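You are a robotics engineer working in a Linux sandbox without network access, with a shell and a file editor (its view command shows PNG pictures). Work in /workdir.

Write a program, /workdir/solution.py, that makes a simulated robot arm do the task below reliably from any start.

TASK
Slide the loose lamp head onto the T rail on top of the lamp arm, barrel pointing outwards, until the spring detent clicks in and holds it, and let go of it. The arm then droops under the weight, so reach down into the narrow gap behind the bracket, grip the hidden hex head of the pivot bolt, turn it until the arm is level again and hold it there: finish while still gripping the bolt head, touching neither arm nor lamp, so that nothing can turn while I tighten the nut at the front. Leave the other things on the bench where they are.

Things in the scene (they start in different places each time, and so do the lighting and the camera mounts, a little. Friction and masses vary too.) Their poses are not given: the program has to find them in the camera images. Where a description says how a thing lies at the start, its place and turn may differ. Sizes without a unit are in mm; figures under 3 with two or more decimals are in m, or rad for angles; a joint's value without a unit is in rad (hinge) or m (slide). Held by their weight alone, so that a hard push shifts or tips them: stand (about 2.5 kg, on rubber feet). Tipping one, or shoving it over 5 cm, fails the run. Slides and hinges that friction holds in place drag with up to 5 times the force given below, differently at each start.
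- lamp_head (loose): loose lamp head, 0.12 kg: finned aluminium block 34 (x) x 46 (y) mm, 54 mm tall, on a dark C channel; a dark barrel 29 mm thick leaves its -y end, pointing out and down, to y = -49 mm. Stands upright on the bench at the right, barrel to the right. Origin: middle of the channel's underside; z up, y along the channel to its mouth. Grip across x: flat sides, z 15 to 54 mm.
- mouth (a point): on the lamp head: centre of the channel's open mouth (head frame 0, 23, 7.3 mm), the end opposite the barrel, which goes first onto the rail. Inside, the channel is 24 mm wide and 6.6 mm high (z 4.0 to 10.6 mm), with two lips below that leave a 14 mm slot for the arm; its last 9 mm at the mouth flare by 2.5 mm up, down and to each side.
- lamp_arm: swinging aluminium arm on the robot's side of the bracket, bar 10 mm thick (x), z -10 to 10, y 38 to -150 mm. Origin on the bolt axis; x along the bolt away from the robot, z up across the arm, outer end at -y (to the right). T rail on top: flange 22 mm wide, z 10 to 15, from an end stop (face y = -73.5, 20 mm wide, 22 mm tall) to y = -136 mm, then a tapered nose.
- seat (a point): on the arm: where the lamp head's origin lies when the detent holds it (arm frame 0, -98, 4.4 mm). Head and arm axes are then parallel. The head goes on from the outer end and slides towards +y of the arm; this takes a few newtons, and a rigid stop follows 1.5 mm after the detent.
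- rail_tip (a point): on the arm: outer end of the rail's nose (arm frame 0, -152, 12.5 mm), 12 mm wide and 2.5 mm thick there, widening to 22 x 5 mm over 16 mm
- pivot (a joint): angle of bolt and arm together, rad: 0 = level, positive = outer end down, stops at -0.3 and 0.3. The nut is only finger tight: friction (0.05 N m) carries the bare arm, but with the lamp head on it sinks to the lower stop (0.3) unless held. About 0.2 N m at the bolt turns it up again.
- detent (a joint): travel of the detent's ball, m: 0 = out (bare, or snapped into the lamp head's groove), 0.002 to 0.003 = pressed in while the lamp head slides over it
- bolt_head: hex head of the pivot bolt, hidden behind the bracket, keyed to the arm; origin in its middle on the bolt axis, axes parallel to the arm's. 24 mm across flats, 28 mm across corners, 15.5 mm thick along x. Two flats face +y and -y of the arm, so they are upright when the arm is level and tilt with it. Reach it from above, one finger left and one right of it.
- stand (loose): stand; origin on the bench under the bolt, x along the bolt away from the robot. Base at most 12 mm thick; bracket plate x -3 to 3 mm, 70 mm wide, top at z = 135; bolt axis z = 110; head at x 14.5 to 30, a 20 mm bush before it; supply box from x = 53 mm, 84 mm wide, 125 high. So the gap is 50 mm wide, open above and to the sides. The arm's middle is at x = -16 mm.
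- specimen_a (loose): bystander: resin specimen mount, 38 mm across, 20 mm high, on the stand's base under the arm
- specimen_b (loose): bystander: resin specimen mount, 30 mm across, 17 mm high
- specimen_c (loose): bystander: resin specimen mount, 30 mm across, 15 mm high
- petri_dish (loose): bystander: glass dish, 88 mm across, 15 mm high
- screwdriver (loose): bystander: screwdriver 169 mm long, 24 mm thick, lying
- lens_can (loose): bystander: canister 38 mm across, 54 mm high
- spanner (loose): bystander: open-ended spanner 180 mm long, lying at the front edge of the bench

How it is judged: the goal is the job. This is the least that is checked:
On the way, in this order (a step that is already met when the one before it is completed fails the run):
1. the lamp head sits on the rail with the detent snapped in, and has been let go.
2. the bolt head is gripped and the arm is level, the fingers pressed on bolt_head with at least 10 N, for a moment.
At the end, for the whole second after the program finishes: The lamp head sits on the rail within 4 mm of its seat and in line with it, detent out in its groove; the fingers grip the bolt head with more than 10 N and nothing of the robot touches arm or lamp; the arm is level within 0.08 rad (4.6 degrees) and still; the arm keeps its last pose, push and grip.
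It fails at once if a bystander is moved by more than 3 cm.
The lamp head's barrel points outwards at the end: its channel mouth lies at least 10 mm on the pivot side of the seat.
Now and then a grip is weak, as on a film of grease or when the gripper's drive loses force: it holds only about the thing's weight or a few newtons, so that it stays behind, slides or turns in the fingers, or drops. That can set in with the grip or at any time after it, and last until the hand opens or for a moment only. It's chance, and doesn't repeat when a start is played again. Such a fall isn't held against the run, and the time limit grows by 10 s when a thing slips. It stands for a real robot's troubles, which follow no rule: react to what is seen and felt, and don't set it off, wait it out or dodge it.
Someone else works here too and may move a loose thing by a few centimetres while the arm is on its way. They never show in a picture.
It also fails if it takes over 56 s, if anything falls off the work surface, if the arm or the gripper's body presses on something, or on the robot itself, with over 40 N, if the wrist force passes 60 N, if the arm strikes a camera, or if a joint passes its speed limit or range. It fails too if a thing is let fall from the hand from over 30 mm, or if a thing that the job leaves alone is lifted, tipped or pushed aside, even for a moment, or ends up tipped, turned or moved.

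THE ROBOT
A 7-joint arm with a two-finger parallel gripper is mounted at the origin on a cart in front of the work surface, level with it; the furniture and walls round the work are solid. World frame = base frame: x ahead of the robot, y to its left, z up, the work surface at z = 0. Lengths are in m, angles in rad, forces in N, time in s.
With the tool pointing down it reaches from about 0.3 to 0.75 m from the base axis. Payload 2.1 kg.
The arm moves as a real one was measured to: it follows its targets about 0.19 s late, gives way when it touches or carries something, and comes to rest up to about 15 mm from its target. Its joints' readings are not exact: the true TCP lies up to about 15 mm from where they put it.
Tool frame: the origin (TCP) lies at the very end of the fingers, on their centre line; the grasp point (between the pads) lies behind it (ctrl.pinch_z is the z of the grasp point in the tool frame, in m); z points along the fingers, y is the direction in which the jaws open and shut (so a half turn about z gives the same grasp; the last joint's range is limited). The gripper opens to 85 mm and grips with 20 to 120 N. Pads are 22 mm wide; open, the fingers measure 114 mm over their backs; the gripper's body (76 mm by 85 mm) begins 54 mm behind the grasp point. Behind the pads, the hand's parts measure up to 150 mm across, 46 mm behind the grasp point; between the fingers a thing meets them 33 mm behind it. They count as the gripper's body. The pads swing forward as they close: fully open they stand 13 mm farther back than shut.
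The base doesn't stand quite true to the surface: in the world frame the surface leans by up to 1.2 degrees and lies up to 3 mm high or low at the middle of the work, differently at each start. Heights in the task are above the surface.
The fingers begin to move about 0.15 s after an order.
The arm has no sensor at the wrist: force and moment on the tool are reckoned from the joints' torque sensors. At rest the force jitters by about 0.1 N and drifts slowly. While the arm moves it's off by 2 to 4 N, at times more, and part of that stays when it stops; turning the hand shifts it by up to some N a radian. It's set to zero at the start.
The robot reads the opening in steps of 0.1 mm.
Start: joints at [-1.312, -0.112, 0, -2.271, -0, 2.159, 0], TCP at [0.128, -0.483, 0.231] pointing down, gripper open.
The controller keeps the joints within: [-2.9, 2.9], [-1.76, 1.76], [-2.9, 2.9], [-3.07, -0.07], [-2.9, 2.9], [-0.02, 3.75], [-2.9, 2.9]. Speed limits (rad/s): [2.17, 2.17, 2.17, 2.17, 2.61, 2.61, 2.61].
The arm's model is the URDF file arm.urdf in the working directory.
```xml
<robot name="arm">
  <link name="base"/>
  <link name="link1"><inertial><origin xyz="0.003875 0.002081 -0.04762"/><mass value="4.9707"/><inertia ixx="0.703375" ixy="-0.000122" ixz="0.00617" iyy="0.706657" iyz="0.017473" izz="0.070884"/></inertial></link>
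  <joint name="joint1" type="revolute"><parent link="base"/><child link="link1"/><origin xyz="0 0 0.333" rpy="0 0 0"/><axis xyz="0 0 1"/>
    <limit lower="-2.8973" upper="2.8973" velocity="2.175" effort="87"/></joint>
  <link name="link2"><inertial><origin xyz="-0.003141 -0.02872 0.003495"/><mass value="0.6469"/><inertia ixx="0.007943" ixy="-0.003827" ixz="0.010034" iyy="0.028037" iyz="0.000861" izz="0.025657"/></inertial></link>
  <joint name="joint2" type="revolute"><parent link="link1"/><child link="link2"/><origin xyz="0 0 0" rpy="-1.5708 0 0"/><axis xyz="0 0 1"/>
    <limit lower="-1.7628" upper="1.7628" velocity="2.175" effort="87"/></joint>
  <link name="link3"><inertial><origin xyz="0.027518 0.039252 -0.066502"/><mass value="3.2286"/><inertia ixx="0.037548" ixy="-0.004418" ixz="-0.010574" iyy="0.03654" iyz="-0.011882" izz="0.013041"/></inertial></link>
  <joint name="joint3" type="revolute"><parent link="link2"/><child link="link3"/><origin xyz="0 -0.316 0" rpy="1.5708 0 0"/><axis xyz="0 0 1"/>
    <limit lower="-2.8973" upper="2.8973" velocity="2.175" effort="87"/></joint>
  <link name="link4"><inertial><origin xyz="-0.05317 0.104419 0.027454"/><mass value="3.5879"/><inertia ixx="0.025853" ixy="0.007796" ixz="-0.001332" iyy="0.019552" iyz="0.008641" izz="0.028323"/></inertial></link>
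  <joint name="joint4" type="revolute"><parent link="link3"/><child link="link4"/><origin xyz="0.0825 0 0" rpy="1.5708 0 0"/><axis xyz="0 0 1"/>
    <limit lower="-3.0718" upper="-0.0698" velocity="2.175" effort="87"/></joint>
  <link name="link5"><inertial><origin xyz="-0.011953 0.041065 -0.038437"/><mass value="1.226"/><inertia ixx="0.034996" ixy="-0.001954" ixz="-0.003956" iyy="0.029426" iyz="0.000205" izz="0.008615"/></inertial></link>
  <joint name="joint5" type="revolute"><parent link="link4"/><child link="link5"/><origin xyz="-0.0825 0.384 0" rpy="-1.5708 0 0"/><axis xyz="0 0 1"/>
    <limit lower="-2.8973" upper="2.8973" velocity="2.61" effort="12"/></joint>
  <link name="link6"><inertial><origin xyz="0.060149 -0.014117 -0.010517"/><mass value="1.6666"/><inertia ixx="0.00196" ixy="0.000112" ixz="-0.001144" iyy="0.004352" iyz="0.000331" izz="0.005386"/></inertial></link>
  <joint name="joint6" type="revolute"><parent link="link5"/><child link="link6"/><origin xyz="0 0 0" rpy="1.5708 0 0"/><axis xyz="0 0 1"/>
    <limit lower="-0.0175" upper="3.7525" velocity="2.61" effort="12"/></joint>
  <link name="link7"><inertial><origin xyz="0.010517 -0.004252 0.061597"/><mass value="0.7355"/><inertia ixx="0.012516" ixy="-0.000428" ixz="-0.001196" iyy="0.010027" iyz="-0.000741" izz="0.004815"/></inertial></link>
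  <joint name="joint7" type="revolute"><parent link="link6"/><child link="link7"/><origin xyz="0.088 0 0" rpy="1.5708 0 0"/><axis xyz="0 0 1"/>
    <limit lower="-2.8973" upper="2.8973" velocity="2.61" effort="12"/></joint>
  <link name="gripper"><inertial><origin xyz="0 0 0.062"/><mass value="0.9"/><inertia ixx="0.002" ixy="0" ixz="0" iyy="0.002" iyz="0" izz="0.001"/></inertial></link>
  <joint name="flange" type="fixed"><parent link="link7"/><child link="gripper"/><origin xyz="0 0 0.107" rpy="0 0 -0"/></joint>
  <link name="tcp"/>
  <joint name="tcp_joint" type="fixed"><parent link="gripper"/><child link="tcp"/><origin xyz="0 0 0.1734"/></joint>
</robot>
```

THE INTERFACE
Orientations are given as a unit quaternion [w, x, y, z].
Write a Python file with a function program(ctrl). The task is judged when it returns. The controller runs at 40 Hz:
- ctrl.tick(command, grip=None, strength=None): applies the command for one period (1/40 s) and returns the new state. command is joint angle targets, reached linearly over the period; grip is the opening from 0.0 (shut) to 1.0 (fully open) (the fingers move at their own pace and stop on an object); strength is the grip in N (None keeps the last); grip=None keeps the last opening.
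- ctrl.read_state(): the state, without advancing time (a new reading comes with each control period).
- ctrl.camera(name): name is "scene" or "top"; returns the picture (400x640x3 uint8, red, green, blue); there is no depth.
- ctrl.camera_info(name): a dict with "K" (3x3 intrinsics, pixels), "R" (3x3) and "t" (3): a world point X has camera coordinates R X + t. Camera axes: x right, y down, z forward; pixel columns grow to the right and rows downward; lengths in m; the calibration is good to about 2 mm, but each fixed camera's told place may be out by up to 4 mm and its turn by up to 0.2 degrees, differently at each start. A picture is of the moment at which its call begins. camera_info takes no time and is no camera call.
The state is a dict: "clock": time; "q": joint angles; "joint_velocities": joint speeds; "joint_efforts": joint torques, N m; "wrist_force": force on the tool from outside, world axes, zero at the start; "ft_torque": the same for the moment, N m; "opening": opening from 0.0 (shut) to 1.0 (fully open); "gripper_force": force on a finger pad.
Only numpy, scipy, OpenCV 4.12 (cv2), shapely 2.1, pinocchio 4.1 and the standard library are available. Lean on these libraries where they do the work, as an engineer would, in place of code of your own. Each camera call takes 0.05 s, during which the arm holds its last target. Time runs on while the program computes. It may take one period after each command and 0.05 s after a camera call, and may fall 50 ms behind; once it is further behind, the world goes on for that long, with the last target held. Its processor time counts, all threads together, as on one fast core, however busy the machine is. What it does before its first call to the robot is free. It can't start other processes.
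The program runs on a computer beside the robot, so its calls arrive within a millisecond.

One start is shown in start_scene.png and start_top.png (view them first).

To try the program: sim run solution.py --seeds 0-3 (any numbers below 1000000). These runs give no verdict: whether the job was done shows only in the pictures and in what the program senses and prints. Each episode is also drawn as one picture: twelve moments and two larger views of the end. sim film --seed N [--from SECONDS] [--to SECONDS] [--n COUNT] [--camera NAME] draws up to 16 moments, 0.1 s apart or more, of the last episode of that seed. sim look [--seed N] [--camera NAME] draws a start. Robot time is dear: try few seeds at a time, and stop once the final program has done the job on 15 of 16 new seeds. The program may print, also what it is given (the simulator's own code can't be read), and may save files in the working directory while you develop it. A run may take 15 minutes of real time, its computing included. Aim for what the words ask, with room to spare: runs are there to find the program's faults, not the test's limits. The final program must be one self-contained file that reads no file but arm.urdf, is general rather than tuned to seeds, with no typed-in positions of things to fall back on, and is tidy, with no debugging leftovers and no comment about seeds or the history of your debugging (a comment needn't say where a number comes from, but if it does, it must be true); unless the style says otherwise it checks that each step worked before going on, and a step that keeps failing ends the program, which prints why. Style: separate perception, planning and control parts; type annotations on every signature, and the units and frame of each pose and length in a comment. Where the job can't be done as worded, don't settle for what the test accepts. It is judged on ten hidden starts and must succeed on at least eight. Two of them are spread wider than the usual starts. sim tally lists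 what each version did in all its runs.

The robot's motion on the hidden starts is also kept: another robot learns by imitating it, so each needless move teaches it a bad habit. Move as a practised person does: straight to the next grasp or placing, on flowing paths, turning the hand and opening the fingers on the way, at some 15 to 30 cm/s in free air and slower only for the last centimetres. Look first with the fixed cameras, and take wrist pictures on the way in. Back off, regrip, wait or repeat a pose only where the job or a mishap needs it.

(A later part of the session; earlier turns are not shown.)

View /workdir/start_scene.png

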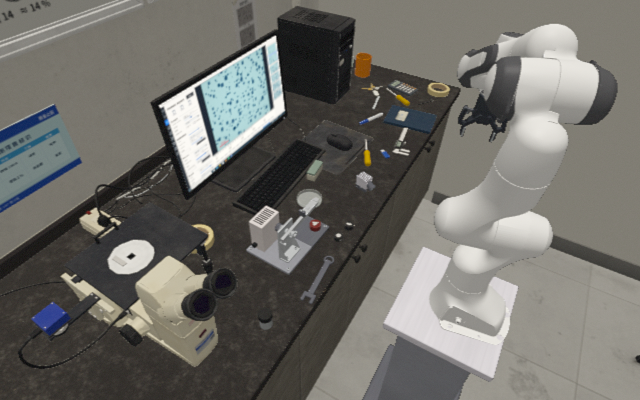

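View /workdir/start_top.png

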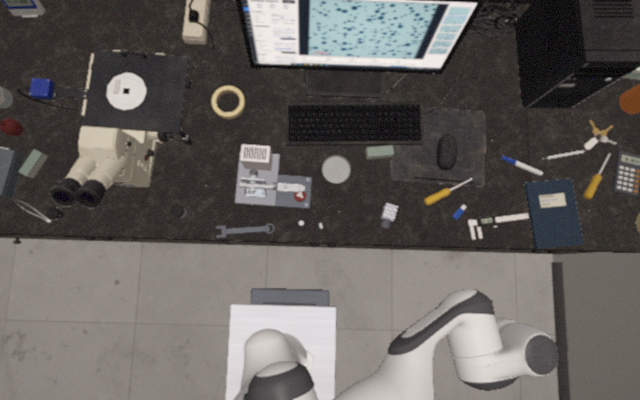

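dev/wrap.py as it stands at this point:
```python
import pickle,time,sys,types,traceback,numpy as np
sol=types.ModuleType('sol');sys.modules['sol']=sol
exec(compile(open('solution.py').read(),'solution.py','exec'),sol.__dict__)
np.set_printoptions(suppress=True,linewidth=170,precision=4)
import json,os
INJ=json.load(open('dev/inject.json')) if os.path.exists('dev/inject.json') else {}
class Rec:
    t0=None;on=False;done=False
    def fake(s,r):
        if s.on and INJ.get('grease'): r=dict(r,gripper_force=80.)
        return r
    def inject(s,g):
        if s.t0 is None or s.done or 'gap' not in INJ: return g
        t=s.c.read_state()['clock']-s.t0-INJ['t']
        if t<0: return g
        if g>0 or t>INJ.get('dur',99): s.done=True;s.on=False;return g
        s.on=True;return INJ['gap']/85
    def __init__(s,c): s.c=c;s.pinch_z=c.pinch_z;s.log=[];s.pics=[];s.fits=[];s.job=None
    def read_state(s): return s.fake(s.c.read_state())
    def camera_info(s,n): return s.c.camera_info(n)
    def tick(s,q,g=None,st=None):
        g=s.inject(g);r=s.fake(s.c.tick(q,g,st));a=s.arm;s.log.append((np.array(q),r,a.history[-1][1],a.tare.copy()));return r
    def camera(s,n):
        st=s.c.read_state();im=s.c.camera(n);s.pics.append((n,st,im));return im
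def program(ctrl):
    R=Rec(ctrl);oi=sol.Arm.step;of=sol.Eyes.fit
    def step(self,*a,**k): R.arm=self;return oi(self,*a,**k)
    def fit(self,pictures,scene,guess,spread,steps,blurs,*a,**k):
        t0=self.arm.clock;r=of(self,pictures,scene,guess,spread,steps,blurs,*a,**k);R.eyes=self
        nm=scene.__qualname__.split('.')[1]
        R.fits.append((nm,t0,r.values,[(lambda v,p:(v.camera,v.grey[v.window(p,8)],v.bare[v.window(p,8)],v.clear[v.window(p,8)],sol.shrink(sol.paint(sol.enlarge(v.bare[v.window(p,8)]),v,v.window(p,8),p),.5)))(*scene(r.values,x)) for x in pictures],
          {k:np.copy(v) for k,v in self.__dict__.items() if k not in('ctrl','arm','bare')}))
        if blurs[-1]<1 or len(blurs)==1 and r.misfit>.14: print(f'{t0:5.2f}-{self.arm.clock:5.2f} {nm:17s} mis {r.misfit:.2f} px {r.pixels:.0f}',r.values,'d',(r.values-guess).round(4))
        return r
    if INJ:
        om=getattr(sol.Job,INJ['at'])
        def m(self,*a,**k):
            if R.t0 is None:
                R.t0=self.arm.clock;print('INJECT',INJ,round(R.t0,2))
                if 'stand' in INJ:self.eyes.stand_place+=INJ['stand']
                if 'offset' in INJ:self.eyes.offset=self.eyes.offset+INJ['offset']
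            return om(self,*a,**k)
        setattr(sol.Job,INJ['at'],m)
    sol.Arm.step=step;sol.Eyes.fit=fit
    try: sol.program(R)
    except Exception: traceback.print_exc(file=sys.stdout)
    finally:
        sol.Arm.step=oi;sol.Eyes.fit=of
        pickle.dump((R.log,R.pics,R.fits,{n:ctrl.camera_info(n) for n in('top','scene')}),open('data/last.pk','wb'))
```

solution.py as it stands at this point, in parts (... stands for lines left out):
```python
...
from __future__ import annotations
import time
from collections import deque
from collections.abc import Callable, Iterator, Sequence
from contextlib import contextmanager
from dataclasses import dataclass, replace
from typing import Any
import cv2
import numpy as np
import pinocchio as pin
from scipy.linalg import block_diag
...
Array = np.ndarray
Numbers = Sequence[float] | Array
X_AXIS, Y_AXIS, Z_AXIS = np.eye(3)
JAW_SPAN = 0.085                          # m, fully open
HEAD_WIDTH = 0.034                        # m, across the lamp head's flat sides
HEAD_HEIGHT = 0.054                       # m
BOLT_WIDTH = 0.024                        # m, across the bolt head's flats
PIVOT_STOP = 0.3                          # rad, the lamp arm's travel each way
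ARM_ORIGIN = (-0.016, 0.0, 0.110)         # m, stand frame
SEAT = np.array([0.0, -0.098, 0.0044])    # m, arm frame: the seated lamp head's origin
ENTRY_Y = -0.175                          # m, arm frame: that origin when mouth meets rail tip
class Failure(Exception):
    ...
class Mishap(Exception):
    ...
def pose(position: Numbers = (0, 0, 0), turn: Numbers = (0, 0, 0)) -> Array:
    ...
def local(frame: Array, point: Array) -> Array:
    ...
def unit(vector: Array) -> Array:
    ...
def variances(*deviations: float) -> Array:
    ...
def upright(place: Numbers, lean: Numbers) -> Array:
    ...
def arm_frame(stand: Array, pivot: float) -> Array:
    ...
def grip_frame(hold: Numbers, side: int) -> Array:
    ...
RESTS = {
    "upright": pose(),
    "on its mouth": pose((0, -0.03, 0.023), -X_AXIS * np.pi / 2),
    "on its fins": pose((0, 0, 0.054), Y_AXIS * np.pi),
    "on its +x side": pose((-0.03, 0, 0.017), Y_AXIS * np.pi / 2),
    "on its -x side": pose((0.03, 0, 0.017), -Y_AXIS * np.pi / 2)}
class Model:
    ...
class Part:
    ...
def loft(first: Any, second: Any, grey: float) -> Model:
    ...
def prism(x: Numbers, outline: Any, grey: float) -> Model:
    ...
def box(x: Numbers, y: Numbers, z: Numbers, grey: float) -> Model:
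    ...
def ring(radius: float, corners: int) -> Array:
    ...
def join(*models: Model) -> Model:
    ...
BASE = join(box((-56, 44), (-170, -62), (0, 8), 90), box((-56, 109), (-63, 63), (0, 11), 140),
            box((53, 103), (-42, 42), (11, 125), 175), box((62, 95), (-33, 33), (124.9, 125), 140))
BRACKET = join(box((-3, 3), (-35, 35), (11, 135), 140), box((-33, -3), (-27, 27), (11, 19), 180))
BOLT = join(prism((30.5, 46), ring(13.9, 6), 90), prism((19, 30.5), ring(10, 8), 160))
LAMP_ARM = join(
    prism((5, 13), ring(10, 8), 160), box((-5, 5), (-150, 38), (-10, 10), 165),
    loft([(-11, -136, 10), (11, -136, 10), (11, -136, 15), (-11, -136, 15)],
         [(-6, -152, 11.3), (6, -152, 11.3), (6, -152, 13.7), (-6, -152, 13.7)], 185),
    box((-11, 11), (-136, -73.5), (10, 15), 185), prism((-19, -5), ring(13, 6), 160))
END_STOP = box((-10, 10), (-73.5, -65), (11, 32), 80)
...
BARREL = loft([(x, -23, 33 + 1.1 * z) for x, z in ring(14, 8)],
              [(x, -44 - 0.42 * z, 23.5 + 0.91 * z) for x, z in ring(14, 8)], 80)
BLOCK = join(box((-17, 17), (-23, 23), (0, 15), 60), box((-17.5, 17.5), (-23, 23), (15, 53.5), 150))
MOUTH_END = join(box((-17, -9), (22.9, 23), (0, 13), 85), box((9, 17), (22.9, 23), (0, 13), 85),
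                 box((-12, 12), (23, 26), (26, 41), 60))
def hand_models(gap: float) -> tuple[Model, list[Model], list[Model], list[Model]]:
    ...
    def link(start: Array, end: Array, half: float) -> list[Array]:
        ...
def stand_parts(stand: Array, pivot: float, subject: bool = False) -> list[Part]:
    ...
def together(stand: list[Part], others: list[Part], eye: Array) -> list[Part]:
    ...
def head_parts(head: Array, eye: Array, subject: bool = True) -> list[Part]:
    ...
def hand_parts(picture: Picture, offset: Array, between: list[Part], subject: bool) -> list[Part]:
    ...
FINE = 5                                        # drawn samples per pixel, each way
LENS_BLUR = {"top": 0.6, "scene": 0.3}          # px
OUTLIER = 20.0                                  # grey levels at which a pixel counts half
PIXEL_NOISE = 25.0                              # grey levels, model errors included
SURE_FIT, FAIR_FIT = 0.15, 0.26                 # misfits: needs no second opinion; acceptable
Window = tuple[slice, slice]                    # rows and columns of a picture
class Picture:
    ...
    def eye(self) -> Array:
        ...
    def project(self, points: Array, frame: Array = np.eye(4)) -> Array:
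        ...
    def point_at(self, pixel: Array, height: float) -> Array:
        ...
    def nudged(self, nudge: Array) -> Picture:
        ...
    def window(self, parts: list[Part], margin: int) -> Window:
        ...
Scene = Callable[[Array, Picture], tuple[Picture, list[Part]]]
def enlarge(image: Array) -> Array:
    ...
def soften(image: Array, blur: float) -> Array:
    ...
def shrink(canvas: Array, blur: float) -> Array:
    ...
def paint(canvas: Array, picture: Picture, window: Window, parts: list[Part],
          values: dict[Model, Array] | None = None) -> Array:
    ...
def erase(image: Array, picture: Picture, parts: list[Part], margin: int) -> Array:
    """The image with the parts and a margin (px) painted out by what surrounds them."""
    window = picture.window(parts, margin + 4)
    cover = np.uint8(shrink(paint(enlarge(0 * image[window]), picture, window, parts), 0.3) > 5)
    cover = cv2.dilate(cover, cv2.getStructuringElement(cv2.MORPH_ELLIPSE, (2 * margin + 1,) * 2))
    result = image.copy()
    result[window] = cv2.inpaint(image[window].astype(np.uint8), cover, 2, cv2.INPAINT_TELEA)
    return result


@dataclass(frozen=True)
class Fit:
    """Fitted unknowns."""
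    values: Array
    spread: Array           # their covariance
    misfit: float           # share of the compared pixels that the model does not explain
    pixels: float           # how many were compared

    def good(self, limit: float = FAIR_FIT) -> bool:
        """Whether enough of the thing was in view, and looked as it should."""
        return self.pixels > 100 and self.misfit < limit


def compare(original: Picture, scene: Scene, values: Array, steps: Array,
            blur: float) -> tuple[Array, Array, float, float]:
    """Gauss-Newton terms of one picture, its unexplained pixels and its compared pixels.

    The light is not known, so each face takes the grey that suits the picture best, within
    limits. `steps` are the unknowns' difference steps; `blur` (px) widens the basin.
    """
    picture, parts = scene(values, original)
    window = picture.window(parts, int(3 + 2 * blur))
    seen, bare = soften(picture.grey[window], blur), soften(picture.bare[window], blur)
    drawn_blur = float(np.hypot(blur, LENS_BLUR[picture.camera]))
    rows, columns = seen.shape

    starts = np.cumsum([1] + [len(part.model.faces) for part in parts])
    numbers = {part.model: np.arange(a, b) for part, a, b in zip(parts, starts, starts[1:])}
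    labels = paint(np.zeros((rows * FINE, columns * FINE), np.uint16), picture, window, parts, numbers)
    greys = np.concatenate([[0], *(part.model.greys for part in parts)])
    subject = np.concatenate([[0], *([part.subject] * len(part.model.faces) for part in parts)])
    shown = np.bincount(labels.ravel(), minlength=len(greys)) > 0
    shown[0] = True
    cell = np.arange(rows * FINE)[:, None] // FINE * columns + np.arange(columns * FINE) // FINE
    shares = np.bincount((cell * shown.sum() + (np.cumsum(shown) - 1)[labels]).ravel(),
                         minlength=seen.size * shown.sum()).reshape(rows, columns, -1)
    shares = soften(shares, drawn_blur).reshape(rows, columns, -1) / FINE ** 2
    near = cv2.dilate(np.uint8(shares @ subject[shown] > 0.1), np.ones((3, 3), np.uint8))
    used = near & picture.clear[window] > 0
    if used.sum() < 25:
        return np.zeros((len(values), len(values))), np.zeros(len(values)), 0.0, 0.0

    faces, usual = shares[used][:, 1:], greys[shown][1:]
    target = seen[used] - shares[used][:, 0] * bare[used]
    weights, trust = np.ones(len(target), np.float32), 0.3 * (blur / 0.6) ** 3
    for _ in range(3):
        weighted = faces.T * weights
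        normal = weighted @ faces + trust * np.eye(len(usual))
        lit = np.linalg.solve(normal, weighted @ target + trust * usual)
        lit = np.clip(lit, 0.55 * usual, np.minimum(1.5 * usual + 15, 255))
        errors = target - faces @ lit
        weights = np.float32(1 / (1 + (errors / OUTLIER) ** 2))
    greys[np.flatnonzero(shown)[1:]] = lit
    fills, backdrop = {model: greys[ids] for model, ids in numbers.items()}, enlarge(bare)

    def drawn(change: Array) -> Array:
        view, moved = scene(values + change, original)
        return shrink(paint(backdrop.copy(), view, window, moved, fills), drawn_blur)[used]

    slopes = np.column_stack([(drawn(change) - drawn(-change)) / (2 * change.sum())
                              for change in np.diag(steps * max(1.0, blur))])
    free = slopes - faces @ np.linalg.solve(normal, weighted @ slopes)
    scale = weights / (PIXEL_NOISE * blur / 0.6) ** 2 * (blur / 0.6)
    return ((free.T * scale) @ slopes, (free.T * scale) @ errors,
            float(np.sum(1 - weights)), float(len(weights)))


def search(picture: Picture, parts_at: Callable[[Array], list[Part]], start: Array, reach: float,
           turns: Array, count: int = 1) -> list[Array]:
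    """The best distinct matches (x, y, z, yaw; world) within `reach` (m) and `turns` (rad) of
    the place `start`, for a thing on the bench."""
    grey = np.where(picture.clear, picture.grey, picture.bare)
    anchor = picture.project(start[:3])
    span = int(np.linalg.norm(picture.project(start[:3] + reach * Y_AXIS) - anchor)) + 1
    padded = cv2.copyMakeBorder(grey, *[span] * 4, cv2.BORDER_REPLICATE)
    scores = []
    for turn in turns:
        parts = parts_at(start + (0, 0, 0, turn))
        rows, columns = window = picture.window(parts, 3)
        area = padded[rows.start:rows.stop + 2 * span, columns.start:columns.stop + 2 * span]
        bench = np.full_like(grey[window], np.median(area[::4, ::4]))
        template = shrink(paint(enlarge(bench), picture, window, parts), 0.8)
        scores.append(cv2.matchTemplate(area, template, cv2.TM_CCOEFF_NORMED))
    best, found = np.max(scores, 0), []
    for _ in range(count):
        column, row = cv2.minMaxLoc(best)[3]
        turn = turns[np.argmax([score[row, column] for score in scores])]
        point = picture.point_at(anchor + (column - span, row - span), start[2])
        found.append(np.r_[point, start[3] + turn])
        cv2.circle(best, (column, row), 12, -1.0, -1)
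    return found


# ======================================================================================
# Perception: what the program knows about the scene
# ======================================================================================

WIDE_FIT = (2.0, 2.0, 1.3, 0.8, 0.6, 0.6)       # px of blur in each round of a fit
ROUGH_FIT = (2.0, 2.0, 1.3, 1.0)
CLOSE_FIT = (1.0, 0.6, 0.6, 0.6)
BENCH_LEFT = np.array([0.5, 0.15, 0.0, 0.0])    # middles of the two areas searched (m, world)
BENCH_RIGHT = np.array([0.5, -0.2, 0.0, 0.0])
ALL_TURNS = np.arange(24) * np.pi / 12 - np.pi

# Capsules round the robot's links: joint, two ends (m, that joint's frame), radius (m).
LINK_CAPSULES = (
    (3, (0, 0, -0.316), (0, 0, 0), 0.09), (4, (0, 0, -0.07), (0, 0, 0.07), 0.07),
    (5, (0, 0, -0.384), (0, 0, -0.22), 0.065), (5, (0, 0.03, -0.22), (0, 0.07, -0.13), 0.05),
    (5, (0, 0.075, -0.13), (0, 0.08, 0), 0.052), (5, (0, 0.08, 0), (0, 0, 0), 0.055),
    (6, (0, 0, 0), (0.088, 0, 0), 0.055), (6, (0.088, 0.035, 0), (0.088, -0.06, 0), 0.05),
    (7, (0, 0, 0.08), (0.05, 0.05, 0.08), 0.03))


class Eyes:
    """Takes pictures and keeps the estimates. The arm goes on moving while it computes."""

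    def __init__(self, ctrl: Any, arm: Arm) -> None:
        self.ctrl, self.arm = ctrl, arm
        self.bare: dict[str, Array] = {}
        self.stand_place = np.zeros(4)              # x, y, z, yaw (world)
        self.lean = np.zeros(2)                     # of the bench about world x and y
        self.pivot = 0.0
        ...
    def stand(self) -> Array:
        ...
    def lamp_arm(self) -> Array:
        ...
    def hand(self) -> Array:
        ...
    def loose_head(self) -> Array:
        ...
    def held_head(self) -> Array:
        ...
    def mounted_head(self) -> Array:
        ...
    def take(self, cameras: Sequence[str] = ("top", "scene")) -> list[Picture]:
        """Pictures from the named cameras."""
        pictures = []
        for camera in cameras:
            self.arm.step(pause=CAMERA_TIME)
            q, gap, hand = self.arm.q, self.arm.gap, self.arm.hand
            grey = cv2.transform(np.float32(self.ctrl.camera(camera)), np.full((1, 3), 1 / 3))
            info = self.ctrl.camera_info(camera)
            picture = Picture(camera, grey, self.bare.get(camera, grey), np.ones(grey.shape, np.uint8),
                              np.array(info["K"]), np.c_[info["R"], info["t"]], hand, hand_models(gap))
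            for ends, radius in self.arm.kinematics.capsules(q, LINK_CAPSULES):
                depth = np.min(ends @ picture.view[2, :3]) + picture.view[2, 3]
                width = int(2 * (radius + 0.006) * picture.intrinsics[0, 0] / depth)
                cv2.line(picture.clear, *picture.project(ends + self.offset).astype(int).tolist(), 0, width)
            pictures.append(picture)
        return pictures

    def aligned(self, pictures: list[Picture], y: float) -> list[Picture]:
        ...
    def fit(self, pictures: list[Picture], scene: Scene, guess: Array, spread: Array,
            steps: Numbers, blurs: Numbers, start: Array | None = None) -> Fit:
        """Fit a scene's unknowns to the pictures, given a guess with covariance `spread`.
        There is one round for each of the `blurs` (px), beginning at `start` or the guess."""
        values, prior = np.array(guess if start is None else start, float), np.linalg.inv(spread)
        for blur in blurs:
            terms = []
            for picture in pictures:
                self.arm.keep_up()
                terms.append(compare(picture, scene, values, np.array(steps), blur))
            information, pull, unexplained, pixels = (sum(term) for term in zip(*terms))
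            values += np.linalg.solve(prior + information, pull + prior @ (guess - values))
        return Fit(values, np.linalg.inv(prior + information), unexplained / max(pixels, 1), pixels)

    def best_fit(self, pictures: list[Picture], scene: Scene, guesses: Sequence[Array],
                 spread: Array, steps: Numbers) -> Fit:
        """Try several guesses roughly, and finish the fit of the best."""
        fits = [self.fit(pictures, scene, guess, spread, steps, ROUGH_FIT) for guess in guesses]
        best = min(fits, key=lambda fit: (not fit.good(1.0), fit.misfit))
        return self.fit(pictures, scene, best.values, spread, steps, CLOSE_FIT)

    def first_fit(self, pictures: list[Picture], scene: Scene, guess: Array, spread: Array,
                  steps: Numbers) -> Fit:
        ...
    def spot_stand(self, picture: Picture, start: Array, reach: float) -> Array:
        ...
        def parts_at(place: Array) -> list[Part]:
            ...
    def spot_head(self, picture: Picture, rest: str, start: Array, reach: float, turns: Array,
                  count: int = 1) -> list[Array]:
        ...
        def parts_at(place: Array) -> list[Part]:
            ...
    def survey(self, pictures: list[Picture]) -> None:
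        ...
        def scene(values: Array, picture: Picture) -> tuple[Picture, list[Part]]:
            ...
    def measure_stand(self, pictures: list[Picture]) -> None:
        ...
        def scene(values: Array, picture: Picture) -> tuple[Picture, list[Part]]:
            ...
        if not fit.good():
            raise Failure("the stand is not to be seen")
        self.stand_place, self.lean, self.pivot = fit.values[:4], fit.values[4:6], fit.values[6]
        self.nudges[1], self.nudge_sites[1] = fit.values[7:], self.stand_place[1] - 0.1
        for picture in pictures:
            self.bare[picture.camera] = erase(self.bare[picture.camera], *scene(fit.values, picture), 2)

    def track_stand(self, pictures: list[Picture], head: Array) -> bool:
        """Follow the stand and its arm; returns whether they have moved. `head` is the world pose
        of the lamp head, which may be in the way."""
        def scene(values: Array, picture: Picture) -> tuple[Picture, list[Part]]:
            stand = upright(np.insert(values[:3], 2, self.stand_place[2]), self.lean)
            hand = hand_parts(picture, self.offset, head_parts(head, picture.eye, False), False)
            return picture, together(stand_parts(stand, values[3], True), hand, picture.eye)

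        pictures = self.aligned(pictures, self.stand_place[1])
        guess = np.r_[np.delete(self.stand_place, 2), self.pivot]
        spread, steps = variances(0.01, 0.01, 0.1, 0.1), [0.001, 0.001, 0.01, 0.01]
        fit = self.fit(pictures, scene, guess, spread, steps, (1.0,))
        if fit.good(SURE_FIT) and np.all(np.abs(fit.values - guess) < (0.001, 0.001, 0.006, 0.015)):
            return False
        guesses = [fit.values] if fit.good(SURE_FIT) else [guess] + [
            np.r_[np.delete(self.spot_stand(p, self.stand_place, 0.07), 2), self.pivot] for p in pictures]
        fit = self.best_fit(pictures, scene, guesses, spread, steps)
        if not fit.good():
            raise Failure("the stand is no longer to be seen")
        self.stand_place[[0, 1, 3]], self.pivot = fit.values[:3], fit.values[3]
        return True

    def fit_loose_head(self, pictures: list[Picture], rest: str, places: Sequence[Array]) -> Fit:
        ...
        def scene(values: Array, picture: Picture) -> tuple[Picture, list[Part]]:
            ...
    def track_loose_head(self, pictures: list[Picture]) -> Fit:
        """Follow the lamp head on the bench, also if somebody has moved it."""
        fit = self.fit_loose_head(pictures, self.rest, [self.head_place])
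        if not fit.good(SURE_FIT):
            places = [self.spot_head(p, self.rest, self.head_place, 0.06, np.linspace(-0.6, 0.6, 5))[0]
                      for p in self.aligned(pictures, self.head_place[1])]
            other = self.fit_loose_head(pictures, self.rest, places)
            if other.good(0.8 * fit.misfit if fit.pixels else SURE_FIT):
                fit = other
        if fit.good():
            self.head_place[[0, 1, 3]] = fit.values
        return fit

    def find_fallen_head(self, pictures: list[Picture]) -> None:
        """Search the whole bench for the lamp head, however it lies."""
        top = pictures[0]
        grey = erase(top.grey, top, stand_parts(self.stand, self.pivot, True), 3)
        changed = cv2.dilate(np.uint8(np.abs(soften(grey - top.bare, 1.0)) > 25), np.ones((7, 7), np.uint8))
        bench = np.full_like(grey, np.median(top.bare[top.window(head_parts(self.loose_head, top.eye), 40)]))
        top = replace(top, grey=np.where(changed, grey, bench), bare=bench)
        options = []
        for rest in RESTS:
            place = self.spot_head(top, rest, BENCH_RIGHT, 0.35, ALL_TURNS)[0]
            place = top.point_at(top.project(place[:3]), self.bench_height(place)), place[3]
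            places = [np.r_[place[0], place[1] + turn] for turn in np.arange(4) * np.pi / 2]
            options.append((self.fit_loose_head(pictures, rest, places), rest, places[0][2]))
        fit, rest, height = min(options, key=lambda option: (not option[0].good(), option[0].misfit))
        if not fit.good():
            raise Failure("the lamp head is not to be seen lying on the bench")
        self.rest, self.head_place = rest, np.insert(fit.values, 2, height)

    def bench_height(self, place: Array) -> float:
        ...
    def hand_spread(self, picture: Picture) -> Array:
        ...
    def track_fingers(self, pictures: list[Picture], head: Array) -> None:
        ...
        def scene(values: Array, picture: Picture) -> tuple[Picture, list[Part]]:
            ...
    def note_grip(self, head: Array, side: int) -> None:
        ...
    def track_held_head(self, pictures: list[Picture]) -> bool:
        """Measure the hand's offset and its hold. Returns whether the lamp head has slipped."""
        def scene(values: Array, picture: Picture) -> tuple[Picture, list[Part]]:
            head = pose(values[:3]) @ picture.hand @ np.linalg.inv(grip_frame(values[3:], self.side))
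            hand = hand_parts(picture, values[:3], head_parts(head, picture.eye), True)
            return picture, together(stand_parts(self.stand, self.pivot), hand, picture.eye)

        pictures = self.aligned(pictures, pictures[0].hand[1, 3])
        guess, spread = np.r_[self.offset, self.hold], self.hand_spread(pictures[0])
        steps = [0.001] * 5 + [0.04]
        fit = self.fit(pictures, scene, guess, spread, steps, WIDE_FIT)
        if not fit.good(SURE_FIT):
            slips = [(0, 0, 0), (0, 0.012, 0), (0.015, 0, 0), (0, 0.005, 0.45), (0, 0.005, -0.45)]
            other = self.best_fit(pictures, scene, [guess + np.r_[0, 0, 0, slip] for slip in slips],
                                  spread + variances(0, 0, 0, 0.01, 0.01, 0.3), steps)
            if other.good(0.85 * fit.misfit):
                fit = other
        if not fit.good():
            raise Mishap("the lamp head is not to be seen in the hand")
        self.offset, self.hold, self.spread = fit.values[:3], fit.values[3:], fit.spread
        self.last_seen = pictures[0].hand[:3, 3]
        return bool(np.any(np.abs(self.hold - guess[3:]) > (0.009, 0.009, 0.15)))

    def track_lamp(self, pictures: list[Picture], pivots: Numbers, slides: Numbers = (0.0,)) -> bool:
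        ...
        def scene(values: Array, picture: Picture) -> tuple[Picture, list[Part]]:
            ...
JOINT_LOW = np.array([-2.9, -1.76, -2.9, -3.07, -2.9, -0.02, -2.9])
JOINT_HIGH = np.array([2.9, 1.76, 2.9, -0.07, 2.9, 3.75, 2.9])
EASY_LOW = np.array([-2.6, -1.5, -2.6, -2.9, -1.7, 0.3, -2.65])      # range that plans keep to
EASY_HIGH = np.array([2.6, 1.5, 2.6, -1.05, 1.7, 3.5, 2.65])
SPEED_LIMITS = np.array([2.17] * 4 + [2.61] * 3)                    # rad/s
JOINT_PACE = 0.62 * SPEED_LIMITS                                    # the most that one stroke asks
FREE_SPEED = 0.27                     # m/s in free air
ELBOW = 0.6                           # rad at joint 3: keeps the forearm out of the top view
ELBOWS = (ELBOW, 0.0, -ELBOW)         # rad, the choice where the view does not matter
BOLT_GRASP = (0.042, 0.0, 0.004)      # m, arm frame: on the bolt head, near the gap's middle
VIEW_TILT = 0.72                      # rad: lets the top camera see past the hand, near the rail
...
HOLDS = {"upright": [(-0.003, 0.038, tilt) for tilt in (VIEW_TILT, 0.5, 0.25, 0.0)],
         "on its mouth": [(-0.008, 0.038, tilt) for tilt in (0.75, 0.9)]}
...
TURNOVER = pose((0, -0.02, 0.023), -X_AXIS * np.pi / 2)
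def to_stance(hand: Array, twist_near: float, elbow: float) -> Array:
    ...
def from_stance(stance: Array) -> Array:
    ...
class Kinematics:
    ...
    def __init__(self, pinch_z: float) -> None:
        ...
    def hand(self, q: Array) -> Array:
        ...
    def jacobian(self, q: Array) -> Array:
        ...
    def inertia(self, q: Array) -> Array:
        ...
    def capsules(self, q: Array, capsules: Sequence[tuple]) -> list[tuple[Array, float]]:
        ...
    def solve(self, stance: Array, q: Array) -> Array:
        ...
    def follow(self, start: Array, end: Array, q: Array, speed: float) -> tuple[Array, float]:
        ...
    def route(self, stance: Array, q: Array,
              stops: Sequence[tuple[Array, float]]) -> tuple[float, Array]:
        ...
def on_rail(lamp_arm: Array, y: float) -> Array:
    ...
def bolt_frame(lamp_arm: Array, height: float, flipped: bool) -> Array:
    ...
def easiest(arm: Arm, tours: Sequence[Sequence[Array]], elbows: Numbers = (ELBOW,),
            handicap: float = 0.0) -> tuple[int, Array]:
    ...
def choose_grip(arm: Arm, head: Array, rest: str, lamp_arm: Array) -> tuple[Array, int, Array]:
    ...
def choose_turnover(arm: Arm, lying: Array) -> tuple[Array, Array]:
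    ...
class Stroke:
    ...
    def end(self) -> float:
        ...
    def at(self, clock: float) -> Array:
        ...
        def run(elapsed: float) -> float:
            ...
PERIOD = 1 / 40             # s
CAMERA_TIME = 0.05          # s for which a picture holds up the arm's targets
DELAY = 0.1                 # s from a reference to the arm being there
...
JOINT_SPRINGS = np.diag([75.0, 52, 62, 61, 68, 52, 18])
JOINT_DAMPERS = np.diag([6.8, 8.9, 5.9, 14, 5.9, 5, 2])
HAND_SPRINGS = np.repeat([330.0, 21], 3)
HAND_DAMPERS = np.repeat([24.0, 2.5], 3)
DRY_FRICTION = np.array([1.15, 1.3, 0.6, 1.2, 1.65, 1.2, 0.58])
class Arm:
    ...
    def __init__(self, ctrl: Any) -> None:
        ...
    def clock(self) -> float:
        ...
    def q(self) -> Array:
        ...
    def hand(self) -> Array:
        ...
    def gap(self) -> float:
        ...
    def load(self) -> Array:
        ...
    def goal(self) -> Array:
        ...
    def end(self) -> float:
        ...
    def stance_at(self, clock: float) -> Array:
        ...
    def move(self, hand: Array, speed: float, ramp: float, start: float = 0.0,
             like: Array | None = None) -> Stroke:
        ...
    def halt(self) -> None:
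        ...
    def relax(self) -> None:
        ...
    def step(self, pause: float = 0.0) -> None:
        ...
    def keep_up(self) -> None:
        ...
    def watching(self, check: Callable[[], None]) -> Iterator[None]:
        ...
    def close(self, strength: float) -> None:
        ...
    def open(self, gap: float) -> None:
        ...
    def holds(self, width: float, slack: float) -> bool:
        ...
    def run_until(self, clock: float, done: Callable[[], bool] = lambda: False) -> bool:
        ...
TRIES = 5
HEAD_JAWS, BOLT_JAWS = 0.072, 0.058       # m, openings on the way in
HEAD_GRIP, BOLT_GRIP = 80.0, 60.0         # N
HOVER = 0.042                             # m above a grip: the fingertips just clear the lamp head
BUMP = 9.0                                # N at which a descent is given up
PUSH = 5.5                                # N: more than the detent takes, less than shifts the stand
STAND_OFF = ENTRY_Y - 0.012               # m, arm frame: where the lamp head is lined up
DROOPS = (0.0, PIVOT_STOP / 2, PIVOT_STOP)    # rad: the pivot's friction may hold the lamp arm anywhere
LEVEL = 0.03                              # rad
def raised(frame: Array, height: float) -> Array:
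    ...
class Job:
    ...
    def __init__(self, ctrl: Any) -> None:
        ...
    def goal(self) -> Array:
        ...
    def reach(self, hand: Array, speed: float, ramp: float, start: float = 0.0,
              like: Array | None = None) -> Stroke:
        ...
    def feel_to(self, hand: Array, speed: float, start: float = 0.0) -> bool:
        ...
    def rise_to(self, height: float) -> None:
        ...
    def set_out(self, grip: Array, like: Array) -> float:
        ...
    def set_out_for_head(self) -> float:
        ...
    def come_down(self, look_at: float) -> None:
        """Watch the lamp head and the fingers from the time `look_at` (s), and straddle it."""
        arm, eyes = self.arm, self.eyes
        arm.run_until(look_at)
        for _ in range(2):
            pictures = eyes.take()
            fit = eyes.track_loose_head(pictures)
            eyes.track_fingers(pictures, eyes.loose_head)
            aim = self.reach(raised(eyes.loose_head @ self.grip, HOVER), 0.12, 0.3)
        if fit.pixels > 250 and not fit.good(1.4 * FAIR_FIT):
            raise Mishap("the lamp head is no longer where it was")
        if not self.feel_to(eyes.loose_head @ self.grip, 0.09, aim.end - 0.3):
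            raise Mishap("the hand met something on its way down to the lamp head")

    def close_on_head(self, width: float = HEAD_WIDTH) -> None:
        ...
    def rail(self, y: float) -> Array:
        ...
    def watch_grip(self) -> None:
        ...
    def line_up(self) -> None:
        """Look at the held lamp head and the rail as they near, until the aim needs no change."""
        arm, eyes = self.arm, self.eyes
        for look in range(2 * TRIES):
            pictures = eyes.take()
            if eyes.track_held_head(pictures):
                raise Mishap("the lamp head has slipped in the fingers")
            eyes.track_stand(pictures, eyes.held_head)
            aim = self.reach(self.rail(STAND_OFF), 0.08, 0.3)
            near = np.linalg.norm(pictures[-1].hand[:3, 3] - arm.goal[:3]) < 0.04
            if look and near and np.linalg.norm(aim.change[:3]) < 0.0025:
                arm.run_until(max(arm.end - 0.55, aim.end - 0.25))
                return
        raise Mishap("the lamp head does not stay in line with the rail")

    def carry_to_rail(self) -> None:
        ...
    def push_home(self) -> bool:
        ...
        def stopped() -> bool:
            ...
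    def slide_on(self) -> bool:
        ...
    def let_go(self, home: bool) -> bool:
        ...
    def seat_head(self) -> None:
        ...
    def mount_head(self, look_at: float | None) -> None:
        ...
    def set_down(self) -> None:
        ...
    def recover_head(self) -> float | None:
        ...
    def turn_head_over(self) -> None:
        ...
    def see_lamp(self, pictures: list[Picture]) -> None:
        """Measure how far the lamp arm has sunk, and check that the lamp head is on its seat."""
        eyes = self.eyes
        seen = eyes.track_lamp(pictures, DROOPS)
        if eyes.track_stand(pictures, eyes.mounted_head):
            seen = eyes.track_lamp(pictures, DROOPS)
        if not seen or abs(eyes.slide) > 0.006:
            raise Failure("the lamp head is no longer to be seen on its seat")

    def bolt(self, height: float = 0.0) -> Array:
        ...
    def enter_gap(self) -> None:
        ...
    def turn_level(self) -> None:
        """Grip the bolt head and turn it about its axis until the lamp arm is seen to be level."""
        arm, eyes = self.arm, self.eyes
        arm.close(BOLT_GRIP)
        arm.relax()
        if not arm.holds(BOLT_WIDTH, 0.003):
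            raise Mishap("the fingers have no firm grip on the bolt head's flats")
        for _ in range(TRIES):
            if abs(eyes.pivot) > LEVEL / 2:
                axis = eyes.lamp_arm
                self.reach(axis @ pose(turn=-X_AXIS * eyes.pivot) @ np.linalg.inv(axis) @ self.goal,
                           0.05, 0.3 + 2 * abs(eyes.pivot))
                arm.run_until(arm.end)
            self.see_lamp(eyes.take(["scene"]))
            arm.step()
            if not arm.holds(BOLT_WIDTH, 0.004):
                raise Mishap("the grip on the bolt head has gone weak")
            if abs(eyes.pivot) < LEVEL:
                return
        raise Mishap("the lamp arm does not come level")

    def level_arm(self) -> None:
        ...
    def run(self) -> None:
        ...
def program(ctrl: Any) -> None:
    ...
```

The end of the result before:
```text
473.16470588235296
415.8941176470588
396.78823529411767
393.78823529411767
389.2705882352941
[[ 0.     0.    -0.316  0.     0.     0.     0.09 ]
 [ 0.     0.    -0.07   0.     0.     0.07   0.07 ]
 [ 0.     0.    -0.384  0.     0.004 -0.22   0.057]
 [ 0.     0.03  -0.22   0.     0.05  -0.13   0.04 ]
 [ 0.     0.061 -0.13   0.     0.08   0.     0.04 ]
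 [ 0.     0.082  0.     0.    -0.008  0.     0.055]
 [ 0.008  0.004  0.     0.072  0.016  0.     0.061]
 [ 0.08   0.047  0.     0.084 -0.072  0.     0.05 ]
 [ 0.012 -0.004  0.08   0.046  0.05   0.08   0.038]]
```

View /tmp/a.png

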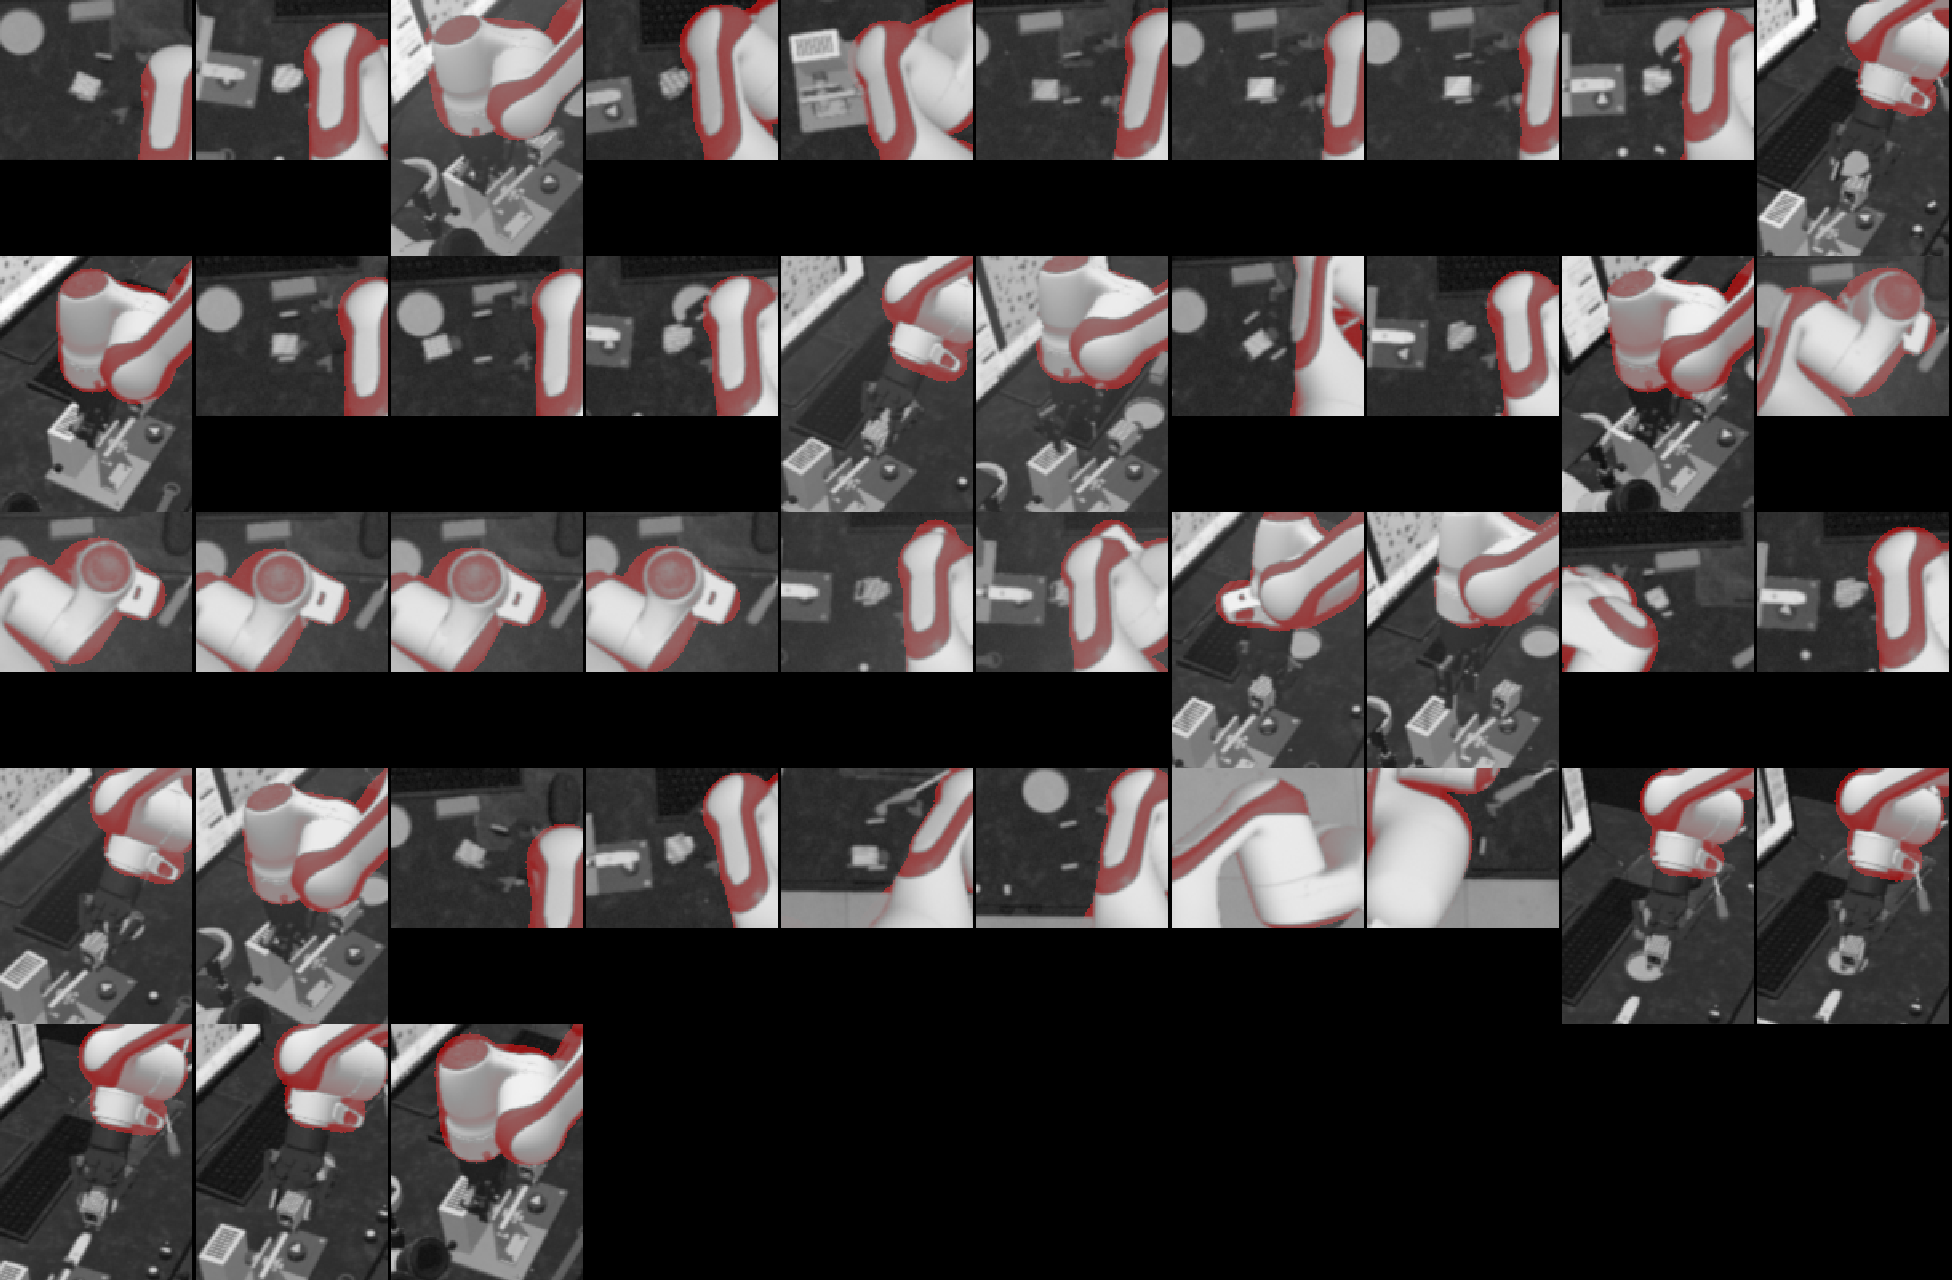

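```bash
cd /workdir; python - <<'E'
exec(open('dev/ed.py').read())
sec('    (5, (0, 0, -0.384)','\n\nclass Eyes','''    (5, (0, 0, -0.384), (0, 0, -0.22), 0.06), (5, (0, 0.03, -0.22), (0, 0.05, -0.13), 0.042),
    (5, (0, 0.062, -0.13), (0, 0.08, 0), 0.043), (5, (0, 0.082, 0), (0, 0, 0), 0.057),
    (6, (0, 0, 0), (0.072, 0.016, 0), 0.06), (6, (0.084, 0.047, 0), (0.084, -0.072, 0), 0.051),
    (7, (0, 0, 0.08), (0.048, 0.048, 0.08), 0.038))
''')
rep("2 * (radius + 0.006) *","2 * radius *")
rep('''    pixels: float           # how many were compared

    def good(self, limit: float = FAIR_FIT) -> bool:
        """Whether enough of the thing was in view, and looked as it should."""
        return self.pixels > 100 and self.misfit < limit
''','''    support: float          # pixels that are explained with the subject but not without it

    def good(self, limit: float = FAIR_FIT) -> bool:
        """Whether enough of the thing was seen, and looked as it should."""
        return self.support > 15 and self.misfit < limit
''')
rep('''            blur: float) -> tuple[Array, Array, float, float]:
    """Gauss-Newton terms of one picture, its unexplained pixels and its compared pixels.
''','''            blur: float) -> tuple[Array, Array, Array]:
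    """Gauss-Newton terms of one picture, and its compared, unexplained and supporting pixels.
''')
rep("np.zeros(len(values)), 0.0, 0.0","np.zeros(len(values)), np.zeros(3)")
rep("weights = np.float32(1 / (1 + (errors / OUTLIER) ** 2))","weights = agreement(errors)")
rep('''def compare(original''','''def agreement(errors: Array) -> Array:
    """How far pixels with these errors (grey levels) count as explained, from 0 to 1."""
    return np.float32(1 / (1 + (errors / OUTLIER) ** 2))


def compare(original''')
sec('    def drawn(change','def search(','''    def drawn(view: Picture, chosen: list[Part]) -> Array:
        return shrink(paint(backdrop.copy(), view, window, chosen, fills), drawn_blur)[used]

    slopes = np.column_stack([
        (drawn(*scene(values + step, original)) - drawn(*scene(values - step, original))) / (2 * step.sum())
        for step in np.diag(steps * max(1.0, blur))])
    free = slopes - faces @ np.linalg.solve(normal, weighted @ slopes)      # not mimicked by the greys
    weighted = free.T * weights * 0.6 / blur / PIXEL_NOISE ** 2
    without = agreement(seen[used] - drawn(picture, [part for part in parts if not part.subject]))
    return weighted @ slopes, weighted @ errors, np.array(
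        [len(weights), np.sum(1 - weights), np.sum(weights - without)])


''')
rep("information, pull, unexplained, pixels = (","information, pull, (pixels, unexplained, support) = (")
rep("unexplained / max(pixels, 1), pixels)","unexplained / max(pixels, 1), support)")
rep("best = min(fits, key=lambda fit: (not fit.good(1.0), fit.misfit))","best = max(fits, key=lambda fit: fit.support)")
rep('''            if other.good(0.8 * fit.misfit if fit.pixels else SURE_FIT):
''','''            if other.good() and other.support > fit.support + 15:
''')
rep('''        if not fit.good(SURE_FIT):
            places''','''        if not fit.good(SURE_FIT) or fit.support < 80:
            places''')
rep("min(options, key=lambda option: (not option[0].good(), option[0].misfit))","max(options, key=lambda option: option[0].support)")
rep("if other.good(0.85 * fit.misfit):","if other.good() and other.support > 1.05 * fit.support:")
rep("if fit.pixels > 250 and not fit.good(1.4 * FAIR_FIT):","if fit.misfit > 1.3 * FAIR_FIT:")
sec('    def track_stand','        pictures = self.aligned(pictures, self.stand_place[1])\n        guess','''    def track_stand(self, pictures: list[Picture], mounted: bool) -> bool:
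        """Follow the stand and its arm; returns whether they have moved. The lamp head is either
        `mounted` or in the hand."""
        def scene(values: Array, picture: Picture) -> tuple[Picture, list[Part]]:
            stand = stand_parts(upright(np.insert(values[:3], 2, self.stand_place[2]), self.lean), values[3], True)
            head = (stand[-1].frame @ pose(SEAT + self.slide * Y_AXIS) if mounted else
                    pose(self.offset) @ picture.hand @ np.linalg.inv(grip_frame(self.hold, self.side)))
            hand = hand_parts(picture, self.offset, head_parts(head, picture.eye, mounted), False)
            return picture, together(stand, hand, picture.eye)

''')
rep("eyes.track_stand(pictures, eyes.held_head)","eyes.track_stand(pictures, mounted=False)")
rep("eyes.track_stand(pictures, eyes.mounted_head)","eyes.track_stand(pictures, mounted=True)")
rep('''            self.see_lamp(eyes.take(["scene"]))
            arm.step()''','''            self.see_lamp(eyes.take())
            arm.step()''')
save()
E
sed -i 's/px {r.pixels:.0f}/sup {r.support:.0f}/' dev/wrap.py
cat > dev/vis2.py <<'E'
import sys;sys.path.insert(0,'.')
import solution as sol,numpy as np
K=sol.Kinematics(-.0187)
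def margin(q,X,C):
    d=sol.unit(C-X);return min(np.linalg.norm(np.cross(np.linspace(*e,8)-X,d),axis=1).min()-r for e,r in K.capsules(q,sol.LINK_CAPSULES))
for tilt,el in((.72,.6),(.72,.8),(.8,.6),(.8,.8)):
  o=[]
  for x,y,yaw in((.56,.2,-.15),(.49,.21,.15),(.46,.24,.25),(.6,.24,.25),(.46,.24,-.25),(.6,.24,-.25),(.46,.1,.25),(.46,.1,-.25)):
    H=sol.on_rail(sol.arm_frame(sol.upright([x,y,0,yaw],[0,0]),-.08),sol.ENTRY_Y-.075);st=sol.to_stance(H@sol.grip_frame((-.003,.038,tilt),-1),-1.5,el);q=np.array([-.6,.2,.6,-2.3,.7,2.1,.8])
    for _ in range(5):q=K.solve(st,q)
    o.append(margin(q,(H@[0,.023,.054,1])[:3],np.array([.235,-.04,1.39]))*1e3)
  print(tilt,el,np.round(o))
E
python dev/vis2.py
```

```text
0.72 0.6 [25. 38. 33. 54. 10.  8. 52. 34.]
0.72 0.8 [25. 42. 40. 53.  8.  8. 62. 31.]
0.8 0.6 [47. 58. 52. 74. 32. 30. 71. 53.]
0.8 0.8 [46. 63. 61. 73. 25. 30. 82. 52.]
```

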